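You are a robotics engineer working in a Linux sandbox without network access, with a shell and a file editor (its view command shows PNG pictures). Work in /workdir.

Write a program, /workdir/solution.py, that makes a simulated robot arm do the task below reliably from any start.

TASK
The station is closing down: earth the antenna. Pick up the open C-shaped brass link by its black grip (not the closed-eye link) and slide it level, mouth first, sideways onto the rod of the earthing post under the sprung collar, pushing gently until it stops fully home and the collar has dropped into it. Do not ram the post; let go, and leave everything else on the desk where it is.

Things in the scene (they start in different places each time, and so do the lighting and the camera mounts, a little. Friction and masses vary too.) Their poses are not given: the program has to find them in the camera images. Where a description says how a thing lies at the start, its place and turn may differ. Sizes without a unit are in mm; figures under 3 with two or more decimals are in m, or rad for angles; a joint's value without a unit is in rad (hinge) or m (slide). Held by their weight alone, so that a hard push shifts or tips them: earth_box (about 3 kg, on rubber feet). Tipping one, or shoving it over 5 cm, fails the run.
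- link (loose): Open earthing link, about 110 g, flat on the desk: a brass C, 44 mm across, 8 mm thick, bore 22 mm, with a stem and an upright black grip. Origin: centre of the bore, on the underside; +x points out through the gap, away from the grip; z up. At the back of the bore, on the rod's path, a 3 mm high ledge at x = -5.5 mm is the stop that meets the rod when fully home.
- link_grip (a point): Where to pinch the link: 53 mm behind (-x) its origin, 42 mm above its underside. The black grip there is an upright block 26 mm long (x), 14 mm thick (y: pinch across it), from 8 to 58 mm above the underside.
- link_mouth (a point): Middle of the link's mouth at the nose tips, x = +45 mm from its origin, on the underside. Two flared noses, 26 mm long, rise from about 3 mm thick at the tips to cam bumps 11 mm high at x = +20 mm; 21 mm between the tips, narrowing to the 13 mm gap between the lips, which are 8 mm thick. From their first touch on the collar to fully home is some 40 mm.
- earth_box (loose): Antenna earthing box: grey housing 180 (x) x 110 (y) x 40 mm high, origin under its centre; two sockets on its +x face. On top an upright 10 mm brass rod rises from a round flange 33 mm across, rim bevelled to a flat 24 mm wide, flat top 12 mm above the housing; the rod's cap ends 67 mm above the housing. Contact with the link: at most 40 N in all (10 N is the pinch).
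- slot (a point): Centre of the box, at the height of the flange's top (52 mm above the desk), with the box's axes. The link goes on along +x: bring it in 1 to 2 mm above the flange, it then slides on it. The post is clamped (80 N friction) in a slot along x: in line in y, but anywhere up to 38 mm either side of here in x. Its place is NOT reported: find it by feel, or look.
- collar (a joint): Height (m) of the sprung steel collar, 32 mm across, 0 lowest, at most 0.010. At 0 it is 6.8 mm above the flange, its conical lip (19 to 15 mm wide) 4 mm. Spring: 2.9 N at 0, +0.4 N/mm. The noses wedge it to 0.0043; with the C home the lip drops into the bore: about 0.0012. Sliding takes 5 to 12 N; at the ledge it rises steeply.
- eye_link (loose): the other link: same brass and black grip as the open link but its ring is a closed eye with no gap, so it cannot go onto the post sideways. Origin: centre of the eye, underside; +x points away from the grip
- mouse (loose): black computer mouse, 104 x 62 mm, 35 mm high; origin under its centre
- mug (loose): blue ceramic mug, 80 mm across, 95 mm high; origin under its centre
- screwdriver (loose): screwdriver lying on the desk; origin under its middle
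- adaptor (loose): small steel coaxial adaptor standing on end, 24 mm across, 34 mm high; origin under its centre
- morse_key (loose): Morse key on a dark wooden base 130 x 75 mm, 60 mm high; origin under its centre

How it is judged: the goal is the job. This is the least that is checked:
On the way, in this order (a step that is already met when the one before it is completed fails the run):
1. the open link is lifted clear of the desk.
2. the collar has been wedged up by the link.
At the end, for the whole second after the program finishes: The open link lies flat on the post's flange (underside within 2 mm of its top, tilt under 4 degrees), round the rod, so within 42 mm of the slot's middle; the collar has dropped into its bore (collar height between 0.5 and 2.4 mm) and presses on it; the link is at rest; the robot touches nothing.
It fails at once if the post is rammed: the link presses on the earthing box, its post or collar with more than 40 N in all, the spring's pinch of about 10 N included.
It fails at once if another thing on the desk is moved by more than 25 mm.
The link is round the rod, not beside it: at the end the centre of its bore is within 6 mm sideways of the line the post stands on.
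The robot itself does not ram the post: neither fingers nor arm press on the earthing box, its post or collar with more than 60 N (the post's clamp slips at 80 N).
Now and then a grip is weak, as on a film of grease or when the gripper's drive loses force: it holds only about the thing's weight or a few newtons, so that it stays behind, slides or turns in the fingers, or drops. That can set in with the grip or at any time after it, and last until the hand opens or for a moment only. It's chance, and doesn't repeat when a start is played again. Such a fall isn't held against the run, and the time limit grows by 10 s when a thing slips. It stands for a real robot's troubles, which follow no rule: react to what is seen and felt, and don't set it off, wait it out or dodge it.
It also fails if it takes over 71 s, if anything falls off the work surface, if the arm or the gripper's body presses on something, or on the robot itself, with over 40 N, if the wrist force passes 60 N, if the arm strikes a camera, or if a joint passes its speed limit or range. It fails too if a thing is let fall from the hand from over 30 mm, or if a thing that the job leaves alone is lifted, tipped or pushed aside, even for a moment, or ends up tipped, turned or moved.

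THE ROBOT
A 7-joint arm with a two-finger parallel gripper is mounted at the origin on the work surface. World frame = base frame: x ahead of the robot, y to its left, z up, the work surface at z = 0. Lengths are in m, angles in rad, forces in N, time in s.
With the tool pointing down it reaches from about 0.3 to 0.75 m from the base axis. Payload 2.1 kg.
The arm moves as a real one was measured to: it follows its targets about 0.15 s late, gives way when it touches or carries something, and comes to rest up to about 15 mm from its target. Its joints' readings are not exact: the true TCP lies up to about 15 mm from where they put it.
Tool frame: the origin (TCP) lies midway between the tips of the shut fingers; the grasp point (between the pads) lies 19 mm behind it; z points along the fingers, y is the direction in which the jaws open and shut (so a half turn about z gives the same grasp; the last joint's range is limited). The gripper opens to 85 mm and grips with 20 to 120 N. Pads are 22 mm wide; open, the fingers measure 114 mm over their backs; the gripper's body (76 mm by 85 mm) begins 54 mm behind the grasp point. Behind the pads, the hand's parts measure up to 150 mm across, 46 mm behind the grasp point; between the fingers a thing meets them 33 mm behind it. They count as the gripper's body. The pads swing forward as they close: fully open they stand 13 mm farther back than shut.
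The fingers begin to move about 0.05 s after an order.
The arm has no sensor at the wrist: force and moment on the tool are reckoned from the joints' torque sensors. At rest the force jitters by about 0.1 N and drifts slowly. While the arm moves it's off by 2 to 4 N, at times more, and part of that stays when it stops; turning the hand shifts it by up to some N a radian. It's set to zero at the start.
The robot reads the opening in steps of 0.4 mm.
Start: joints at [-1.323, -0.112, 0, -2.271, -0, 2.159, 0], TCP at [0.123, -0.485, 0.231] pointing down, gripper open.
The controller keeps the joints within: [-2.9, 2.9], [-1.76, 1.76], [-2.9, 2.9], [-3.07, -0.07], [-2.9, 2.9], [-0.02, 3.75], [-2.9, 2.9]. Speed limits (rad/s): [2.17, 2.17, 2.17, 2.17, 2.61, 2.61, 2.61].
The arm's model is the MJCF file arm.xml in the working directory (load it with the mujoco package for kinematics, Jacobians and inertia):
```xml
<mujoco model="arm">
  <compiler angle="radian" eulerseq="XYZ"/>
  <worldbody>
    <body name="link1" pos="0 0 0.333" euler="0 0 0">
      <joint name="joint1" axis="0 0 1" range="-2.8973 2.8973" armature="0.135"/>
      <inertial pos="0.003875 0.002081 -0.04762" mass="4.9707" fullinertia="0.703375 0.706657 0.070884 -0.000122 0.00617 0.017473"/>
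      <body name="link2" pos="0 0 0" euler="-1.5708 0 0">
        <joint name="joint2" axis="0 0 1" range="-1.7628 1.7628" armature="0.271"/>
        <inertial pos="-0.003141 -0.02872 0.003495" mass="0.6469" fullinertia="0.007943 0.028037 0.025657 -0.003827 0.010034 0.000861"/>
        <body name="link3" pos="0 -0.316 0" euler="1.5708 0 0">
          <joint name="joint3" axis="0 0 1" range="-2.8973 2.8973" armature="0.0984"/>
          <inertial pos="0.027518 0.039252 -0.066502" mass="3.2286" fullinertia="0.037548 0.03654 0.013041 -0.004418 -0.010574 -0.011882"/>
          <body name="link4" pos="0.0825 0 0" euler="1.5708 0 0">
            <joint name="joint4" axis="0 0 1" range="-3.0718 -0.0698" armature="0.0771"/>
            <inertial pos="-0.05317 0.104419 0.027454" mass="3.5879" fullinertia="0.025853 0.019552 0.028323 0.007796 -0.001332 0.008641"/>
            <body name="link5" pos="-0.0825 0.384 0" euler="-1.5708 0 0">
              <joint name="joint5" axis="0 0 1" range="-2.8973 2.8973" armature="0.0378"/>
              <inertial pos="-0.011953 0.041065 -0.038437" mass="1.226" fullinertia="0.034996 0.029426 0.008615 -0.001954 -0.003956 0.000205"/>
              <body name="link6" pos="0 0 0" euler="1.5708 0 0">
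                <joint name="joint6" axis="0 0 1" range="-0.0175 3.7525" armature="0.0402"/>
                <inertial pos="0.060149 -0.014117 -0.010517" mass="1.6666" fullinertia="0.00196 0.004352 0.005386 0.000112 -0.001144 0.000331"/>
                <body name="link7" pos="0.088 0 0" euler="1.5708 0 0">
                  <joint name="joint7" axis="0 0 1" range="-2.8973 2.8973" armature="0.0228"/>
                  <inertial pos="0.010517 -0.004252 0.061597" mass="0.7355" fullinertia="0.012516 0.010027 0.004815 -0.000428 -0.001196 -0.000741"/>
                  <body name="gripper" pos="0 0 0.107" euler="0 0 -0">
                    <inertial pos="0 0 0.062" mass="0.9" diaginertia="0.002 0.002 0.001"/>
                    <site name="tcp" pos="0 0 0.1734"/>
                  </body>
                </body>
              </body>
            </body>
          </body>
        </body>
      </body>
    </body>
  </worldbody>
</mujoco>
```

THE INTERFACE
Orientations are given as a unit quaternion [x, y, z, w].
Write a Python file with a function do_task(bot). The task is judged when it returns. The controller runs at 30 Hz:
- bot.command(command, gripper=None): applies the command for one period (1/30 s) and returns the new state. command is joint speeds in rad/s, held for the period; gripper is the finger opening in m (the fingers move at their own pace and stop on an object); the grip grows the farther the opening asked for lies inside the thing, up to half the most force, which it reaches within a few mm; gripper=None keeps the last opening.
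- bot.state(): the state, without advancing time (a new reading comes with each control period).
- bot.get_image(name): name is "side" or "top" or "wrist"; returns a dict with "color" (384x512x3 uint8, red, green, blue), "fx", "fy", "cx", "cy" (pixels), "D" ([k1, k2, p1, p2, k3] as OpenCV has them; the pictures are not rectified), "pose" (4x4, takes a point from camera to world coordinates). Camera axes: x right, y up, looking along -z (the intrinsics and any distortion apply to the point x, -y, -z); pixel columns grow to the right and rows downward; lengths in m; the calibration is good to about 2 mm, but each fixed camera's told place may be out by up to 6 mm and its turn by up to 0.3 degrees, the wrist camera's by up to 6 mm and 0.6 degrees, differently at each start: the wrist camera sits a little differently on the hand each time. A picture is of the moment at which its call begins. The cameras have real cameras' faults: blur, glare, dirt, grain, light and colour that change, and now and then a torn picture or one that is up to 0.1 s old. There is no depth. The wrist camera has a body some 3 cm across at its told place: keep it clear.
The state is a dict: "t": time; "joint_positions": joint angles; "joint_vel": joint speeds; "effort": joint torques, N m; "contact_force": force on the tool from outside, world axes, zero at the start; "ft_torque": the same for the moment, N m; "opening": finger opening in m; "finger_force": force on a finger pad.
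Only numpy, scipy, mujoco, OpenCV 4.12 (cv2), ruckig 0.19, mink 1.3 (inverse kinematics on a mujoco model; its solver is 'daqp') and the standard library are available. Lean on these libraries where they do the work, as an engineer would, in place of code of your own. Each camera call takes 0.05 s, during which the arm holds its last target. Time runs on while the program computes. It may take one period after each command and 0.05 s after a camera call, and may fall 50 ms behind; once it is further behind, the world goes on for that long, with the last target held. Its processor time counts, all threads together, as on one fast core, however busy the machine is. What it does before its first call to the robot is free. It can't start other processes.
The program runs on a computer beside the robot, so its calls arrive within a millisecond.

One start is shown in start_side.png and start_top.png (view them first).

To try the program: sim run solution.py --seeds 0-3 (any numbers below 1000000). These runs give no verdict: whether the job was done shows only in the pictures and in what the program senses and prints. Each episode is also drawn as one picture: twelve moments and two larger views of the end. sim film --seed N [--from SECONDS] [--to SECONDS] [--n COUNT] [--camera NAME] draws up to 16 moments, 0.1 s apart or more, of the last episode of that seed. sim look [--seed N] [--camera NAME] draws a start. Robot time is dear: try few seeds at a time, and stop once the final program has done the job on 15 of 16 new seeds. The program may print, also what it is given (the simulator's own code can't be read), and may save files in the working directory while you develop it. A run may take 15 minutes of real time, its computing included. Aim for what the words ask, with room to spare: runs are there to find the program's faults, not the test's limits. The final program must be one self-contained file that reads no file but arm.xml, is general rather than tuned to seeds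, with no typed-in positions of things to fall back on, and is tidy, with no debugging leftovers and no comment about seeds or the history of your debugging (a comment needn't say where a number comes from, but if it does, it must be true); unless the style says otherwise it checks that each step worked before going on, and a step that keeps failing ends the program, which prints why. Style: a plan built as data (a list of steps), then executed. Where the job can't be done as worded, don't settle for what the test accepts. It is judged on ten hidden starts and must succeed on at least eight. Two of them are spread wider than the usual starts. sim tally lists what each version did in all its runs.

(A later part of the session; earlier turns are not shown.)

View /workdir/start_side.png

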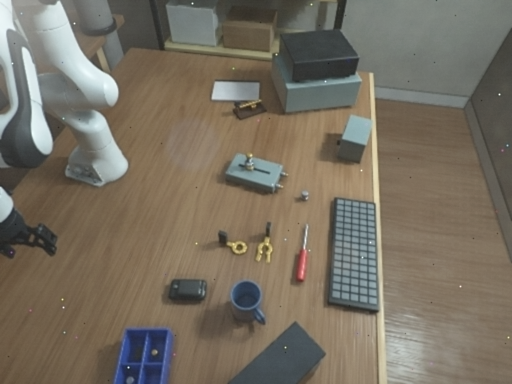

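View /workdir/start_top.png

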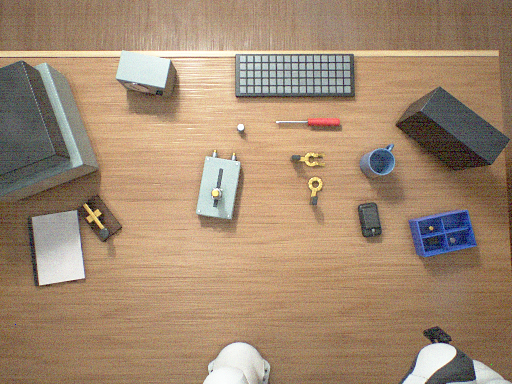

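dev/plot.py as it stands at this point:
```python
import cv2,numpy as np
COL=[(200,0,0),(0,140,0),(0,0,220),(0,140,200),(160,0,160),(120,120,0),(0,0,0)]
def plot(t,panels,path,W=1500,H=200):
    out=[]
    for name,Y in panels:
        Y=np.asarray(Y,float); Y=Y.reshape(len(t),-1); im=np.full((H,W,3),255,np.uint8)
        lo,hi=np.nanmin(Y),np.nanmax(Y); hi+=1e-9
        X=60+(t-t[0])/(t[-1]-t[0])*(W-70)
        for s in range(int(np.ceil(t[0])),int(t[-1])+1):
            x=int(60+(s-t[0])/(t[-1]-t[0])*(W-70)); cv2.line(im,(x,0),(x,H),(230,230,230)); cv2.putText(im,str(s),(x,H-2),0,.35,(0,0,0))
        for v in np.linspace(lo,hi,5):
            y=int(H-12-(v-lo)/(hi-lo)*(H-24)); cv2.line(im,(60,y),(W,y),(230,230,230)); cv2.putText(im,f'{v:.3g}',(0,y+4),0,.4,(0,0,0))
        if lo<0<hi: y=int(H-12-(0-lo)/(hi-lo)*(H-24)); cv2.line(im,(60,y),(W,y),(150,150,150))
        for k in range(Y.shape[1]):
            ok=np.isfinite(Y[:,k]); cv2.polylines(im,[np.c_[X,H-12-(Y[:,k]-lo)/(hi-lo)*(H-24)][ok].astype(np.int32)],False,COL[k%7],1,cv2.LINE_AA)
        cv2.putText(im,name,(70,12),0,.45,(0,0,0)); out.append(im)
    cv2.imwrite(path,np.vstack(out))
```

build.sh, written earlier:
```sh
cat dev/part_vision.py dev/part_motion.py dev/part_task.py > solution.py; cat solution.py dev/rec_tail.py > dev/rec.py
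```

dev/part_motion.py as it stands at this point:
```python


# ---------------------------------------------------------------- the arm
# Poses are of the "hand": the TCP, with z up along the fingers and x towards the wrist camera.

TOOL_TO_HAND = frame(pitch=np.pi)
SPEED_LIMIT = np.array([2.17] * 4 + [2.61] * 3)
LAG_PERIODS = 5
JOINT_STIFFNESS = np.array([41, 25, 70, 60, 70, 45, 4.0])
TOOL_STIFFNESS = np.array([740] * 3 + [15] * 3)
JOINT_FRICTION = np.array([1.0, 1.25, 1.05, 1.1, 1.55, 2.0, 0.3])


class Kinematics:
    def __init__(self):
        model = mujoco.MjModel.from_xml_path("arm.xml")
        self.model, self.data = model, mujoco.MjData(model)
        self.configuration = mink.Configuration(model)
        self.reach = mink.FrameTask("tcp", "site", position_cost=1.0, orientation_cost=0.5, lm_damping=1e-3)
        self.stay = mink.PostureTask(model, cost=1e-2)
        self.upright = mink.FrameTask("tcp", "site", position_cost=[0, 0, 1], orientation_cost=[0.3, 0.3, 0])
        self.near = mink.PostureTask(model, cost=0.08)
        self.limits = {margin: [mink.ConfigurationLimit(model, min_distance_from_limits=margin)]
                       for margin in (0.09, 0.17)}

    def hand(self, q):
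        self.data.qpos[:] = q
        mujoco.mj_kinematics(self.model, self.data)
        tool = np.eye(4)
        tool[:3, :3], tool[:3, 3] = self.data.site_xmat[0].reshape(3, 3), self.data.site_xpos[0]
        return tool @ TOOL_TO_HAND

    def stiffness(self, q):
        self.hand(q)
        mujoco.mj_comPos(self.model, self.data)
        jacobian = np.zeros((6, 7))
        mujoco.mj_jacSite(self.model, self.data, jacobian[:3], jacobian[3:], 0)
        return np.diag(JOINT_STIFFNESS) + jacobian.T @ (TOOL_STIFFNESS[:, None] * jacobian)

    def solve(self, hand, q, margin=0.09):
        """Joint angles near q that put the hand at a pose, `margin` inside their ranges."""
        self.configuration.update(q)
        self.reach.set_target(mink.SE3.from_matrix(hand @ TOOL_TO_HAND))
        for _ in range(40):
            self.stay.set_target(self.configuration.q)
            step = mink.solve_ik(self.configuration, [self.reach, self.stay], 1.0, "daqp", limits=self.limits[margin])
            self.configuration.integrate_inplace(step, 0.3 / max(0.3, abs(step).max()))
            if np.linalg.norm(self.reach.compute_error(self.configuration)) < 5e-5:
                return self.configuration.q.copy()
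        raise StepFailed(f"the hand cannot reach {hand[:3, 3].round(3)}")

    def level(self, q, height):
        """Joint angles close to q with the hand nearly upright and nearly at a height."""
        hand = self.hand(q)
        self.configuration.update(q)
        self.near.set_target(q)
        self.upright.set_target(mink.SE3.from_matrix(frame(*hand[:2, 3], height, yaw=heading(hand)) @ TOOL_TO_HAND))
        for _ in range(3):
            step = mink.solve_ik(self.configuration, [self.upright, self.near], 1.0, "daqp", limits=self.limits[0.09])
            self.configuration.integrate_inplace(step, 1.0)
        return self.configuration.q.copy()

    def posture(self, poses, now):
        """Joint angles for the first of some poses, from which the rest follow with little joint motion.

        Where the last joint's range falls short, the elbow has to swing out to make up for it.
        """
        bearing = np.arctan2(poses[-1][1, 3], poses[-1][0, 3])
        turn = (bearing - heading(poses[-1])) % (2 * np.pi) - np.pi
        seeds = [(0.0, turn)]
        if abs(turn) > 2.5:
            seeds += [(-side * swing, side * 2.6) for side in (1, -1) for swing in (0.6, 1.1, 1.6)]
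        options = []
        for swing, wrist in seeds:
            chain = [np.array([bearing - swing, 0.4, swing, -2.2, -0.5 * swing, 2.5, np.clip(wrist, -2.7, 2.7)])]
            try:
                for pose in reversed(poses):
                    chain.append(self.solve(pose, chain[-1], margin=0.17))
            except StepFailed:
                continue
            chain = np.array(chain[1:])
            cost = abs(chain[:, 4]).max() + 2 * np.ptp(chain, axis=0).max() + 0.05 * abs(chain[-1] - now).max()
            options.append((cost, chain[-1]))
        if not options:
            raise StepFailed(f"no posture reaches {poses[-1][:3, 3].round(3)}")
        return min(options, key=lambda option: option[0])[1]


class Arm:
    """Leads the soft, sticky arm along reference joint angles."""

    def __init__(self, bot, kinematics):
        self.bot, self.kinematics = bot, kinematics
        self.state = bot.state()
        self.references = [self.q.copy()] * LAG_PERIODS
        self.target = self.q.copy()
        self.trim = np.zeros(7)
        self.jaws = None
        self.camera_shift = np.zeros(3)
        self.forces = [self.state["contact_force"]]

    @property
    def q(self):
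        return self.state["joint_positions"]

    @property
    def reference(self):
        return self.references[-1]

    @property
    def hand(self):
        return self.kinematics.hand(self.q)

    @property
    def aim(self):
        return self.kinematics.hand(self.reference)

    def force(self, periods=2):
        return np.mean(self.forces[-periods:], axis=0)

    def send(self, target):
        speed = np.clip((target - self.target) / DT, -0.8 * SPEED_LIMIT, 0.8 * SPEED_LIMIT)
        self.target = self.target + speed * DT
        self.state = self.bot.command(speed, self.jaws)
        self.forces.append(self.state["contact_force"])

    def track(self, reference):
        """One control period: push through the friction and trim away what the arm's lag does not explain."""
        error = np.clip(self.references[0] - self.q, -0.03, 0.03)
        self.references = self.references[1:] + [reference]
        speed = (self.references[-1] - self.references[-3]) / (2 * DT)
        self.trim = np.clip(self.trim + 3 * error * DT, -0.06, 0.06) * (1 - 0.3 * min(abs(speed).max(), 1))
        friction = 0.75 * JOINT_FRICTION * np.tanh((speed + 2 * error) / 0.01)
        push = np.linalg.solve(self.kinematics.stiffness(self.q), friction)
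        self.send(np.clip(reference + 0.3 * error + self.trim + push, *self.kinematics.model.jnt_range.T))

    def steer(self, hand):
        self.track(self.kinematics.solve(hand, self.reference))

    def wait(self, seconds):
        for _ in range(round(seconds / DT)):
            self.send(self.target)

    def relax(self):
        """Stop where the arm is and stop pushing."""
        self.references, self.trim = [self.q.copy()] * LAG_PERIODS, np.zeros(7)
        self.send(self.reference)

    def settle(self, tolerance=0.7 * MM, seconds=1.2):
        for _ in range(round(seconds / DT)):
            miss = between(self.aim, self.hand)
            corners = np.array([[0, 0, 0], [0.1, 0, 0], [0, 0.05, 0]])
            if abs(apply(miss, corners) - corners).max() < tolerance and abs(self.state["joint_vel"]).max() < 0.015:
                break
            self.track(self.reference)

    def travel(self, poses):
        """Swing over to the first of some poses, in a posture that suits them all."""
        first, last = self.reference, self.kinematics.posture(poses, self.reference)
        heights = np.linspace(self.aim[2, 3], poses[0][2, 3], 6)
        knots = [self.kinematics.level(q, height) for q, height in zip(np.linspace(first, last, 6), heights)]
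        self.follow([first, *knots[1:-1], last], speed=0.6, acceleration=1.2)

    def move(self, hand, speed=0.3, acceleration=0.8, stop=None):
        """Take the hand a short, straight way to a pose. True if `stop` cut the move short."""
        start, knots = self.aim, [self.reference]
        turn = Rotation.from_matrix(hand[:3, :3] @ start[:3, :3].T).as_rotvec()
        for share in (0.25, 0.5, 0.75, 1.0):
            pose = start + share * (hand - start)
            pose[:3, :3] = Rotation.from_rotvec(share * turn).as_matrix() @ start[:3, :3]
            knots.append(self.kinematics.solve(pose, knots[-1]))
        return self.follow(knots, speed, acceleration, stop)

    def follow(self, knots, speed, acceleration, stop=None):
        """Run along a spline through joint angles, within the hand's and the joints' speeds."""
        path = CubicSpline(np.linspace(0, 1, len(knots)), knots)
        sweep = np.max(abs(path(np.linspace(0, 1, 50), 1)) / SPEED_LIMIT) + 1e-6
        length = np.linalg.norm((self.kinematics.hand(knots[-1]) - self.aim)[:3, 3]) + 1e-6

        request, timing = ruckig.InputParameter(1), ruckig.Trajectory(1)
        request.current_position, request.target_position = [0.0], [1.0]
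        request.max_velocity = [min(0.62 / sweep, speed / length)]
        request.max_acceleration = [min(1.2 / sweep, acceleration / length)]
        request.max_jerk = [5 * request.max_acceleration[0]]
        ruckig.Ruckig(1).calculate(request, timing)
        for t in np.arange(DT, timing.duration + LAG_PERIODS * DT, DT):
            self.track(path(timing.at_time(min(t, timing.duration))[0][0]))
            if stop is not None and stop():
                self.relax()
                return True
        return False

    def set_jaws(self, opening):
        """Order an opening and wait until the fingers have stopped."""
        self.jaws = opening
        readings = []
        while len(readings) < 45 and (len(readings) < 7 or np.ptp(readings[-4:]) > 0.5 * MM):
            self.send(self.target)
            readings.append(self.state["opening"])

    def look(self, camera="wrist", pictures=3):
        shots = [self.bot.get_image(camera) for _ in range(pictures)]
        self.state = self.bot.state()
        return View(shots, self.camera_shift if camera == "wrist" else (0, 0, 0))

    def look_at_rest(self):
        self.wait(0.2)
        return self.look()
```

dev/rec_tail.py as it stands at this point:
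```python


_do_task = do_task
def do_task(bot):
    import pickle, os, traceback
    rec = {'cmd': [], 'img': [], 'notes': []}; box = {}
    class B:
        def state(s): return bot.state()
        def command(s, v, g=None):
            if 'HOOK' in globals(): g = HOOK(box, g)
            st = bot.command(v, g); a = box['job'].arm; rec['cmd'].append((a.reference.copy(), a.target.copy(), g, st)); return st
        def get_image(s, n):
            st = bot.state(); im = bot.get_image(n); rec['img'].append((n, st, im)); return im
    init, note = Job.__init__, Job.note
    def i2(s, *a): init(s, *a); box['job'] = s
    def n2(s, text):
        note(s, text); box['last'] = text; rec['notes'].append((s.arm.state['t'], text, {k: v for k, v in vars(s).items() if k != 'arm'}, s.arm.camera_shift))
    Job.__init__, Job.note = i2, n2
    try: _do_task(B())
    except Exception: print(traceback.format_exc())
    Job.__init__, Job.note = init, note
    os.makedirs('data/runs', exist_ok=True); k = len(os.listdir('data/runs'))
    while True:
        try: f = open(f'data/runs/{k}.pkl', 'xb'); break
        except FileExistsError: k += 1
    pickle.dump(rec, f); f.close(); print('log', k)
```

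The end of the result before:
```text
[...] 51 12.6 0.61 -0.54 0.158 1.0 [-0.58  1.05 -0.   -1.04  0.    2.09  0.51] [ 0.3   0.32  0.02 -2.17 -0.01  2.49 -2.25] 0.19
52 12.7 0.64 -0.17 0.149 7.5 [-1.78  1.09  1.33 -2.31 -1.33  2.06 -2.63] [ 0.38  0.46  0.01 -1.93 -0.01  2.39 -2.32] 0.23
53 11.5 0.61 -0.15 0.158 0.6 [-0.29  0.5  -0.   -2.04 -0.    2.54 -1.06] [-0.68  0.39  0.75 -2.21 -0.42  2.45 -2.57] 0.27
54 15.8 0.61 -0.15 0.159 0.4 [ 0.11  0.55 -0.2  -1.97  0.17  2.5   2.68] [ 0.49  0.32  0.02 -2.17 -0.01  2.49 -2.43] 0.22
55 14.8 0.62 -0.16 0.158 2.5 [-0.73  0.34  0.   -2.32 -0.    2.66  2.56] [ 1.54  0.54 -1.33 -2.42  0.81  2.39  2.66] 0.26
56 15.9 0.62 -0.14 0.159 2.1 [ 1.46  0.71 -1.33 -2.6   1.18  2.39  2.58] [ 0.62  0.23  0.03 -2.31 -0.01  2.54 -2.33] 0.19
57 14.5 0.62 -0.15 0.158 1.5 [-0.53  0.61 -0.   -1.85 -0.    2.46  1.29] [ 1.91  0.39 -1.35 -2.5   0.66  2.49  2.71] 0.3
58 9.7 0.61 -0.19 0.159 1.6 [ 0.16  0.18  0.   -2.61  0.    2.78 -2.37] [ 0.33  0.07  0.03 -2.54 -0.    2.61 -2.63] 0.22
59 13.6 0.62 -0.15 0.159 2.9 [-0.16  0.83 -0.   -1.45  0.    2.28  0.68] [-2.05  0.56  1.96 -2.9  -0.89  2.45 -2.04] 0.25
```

```bash
cd /workdir; sed -i 's/+ 2 \* np.ptp(chain, axis=0).max()/+ np.ptp(chain, axis=0).max()/' dev/part_motion.py; sh dev/build.sh; sim run dev/rec.py --seeds 1
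```

```text
seed 1: ran (22.57 s, 1.3 s of it while the program computed)
  peaks (forces smoothed over 0.04 s; joint_speed as a share of its limit): {'wrist_N': 2.92, 'joint_speed': 0.63}
  printed:
      0.0 s  survey_desk
      0.3 s  inspect_box
      4.7 s  box [0.703  0.1223 0.0038] 0.321 0.96 post [-0.0149  0.001  -0.0006] 1.00
      4.7 s  inspect_link
     10.4 s  link [ 0.5919 -0.2602  0.0179] -1.343 0.85 0.73
     10.4 s  grip_link
     15.0 s  grasp [ 0.0515  0.0006 -0.0246] 0.010 0.86 width 0.0127
     15.0 s  lift_link
     15.9 s     shift [ 0.8  0.4 -0. ] 0.93
     15.9 s  carry_link
     17.1 s     shift [ 0.5 -0.4 -4.8] 0.93
     21.1 s     shift [-0.2 -1.1 -9.4] 0.93
     21.3 s     shift [-0.1 -1.2 -9.3] 0.95
     21.3 s  failed: the link has slipped in the fingers
    log 0
seed 1 drawn, picture: /workdir/pics/film_4_1.png
1 run
```

```bash
cd /workdir; cat > dev/show.py <<'E'
import sys,pickle; sys.path.insert(0,'dev'); exec(open('solution.py').read()); from plot import plot
np.set_printoptions(precision=2,suppress=True,linewidth=150)
K=Kinematics()
def load(k): return pickle.load(open(f'data/runs/{k}.pkl','rb'))
def groups(r):
    G=[]
    for n,st,im in r['img']:
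        if n!='wrist': continue
        if G and st['t']-G[-1][-1][0]['t']<0.11 and len(G[-1])<3: G[-1].append((st,im))
        else: G.append([(st,im)])
    return G
def sheet(r,path,t0=0,t1=999,cols=6):
    out=[]
    for g in groups(r):
        t=g[0][0]['t']
        if not t0<=t<=t1: continue
        im=np.uint8(View([i for _,i in g]).image[...,::-1])[:300,160:380]; im=cv2.resize(im,None,fx=1.5,fy=1.5,interpolation=cv2.INTER_CUBIC); cv2.putText(im,f'{t:.1f}',(2,14),0,.5,(255,0,0),2); out.append(im)
    while len(out)%cols: out.append(out[0]*0)
    cv2.imwrite(path,np.vstack([np.hstack(out[i:i+cols]) for i in range(0,len(out),cols)]))
def curves(r,path,t0=0,t1=999):
    C=r['cmd']; t=np.array([c[3]['t'] for c in C]); H=np.array([K.hand(c[3]['joint_positions']) for c in C]); A=np.array([K.hand(C[max(i-4,0)][0]) for i in range(len(C))])
    E=np.linalg.inv(A)@H; g=lambda k:np.array([c[3][k] for c in C]); F=np.einsum('nij,ni->nj',H[:,:3,:3],g('contact_force')); ok=(t>=t0)&(t<=t1)
    P=[('pos err mm',np.clip(E[:,:3,3]*1e3,-6,6)),('rot err deg',np.clip(np.degrees(Rotation.from_matrix(E[:,:3,:3]).as_rotvec()),-2,2)),('z mm',H[:,2,3]*1e3),('x mm',H[:,0,3]*1e3),('F hand',F),('opening',np.minimum(g('opening')*1e3,20)),('finger',g('finger_force'))]
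    plot(t[ok],[(n,y[ok]) for n,y in P],path)
if __name__=='__main__':
    r=load(sys.argv[1]); a=[float(x) for x in sys.argv[2:]]; sheet(r,'m.png',*a); curves(r,'m2.png',*a); print(r['notes'][-1][3])
E
python dev/show.py 0
```

View /workdir/m.png

View /workdir/m2.png

View /workdir/pics/film_4_1.png

```text
[ 0.  0. -0.]
```

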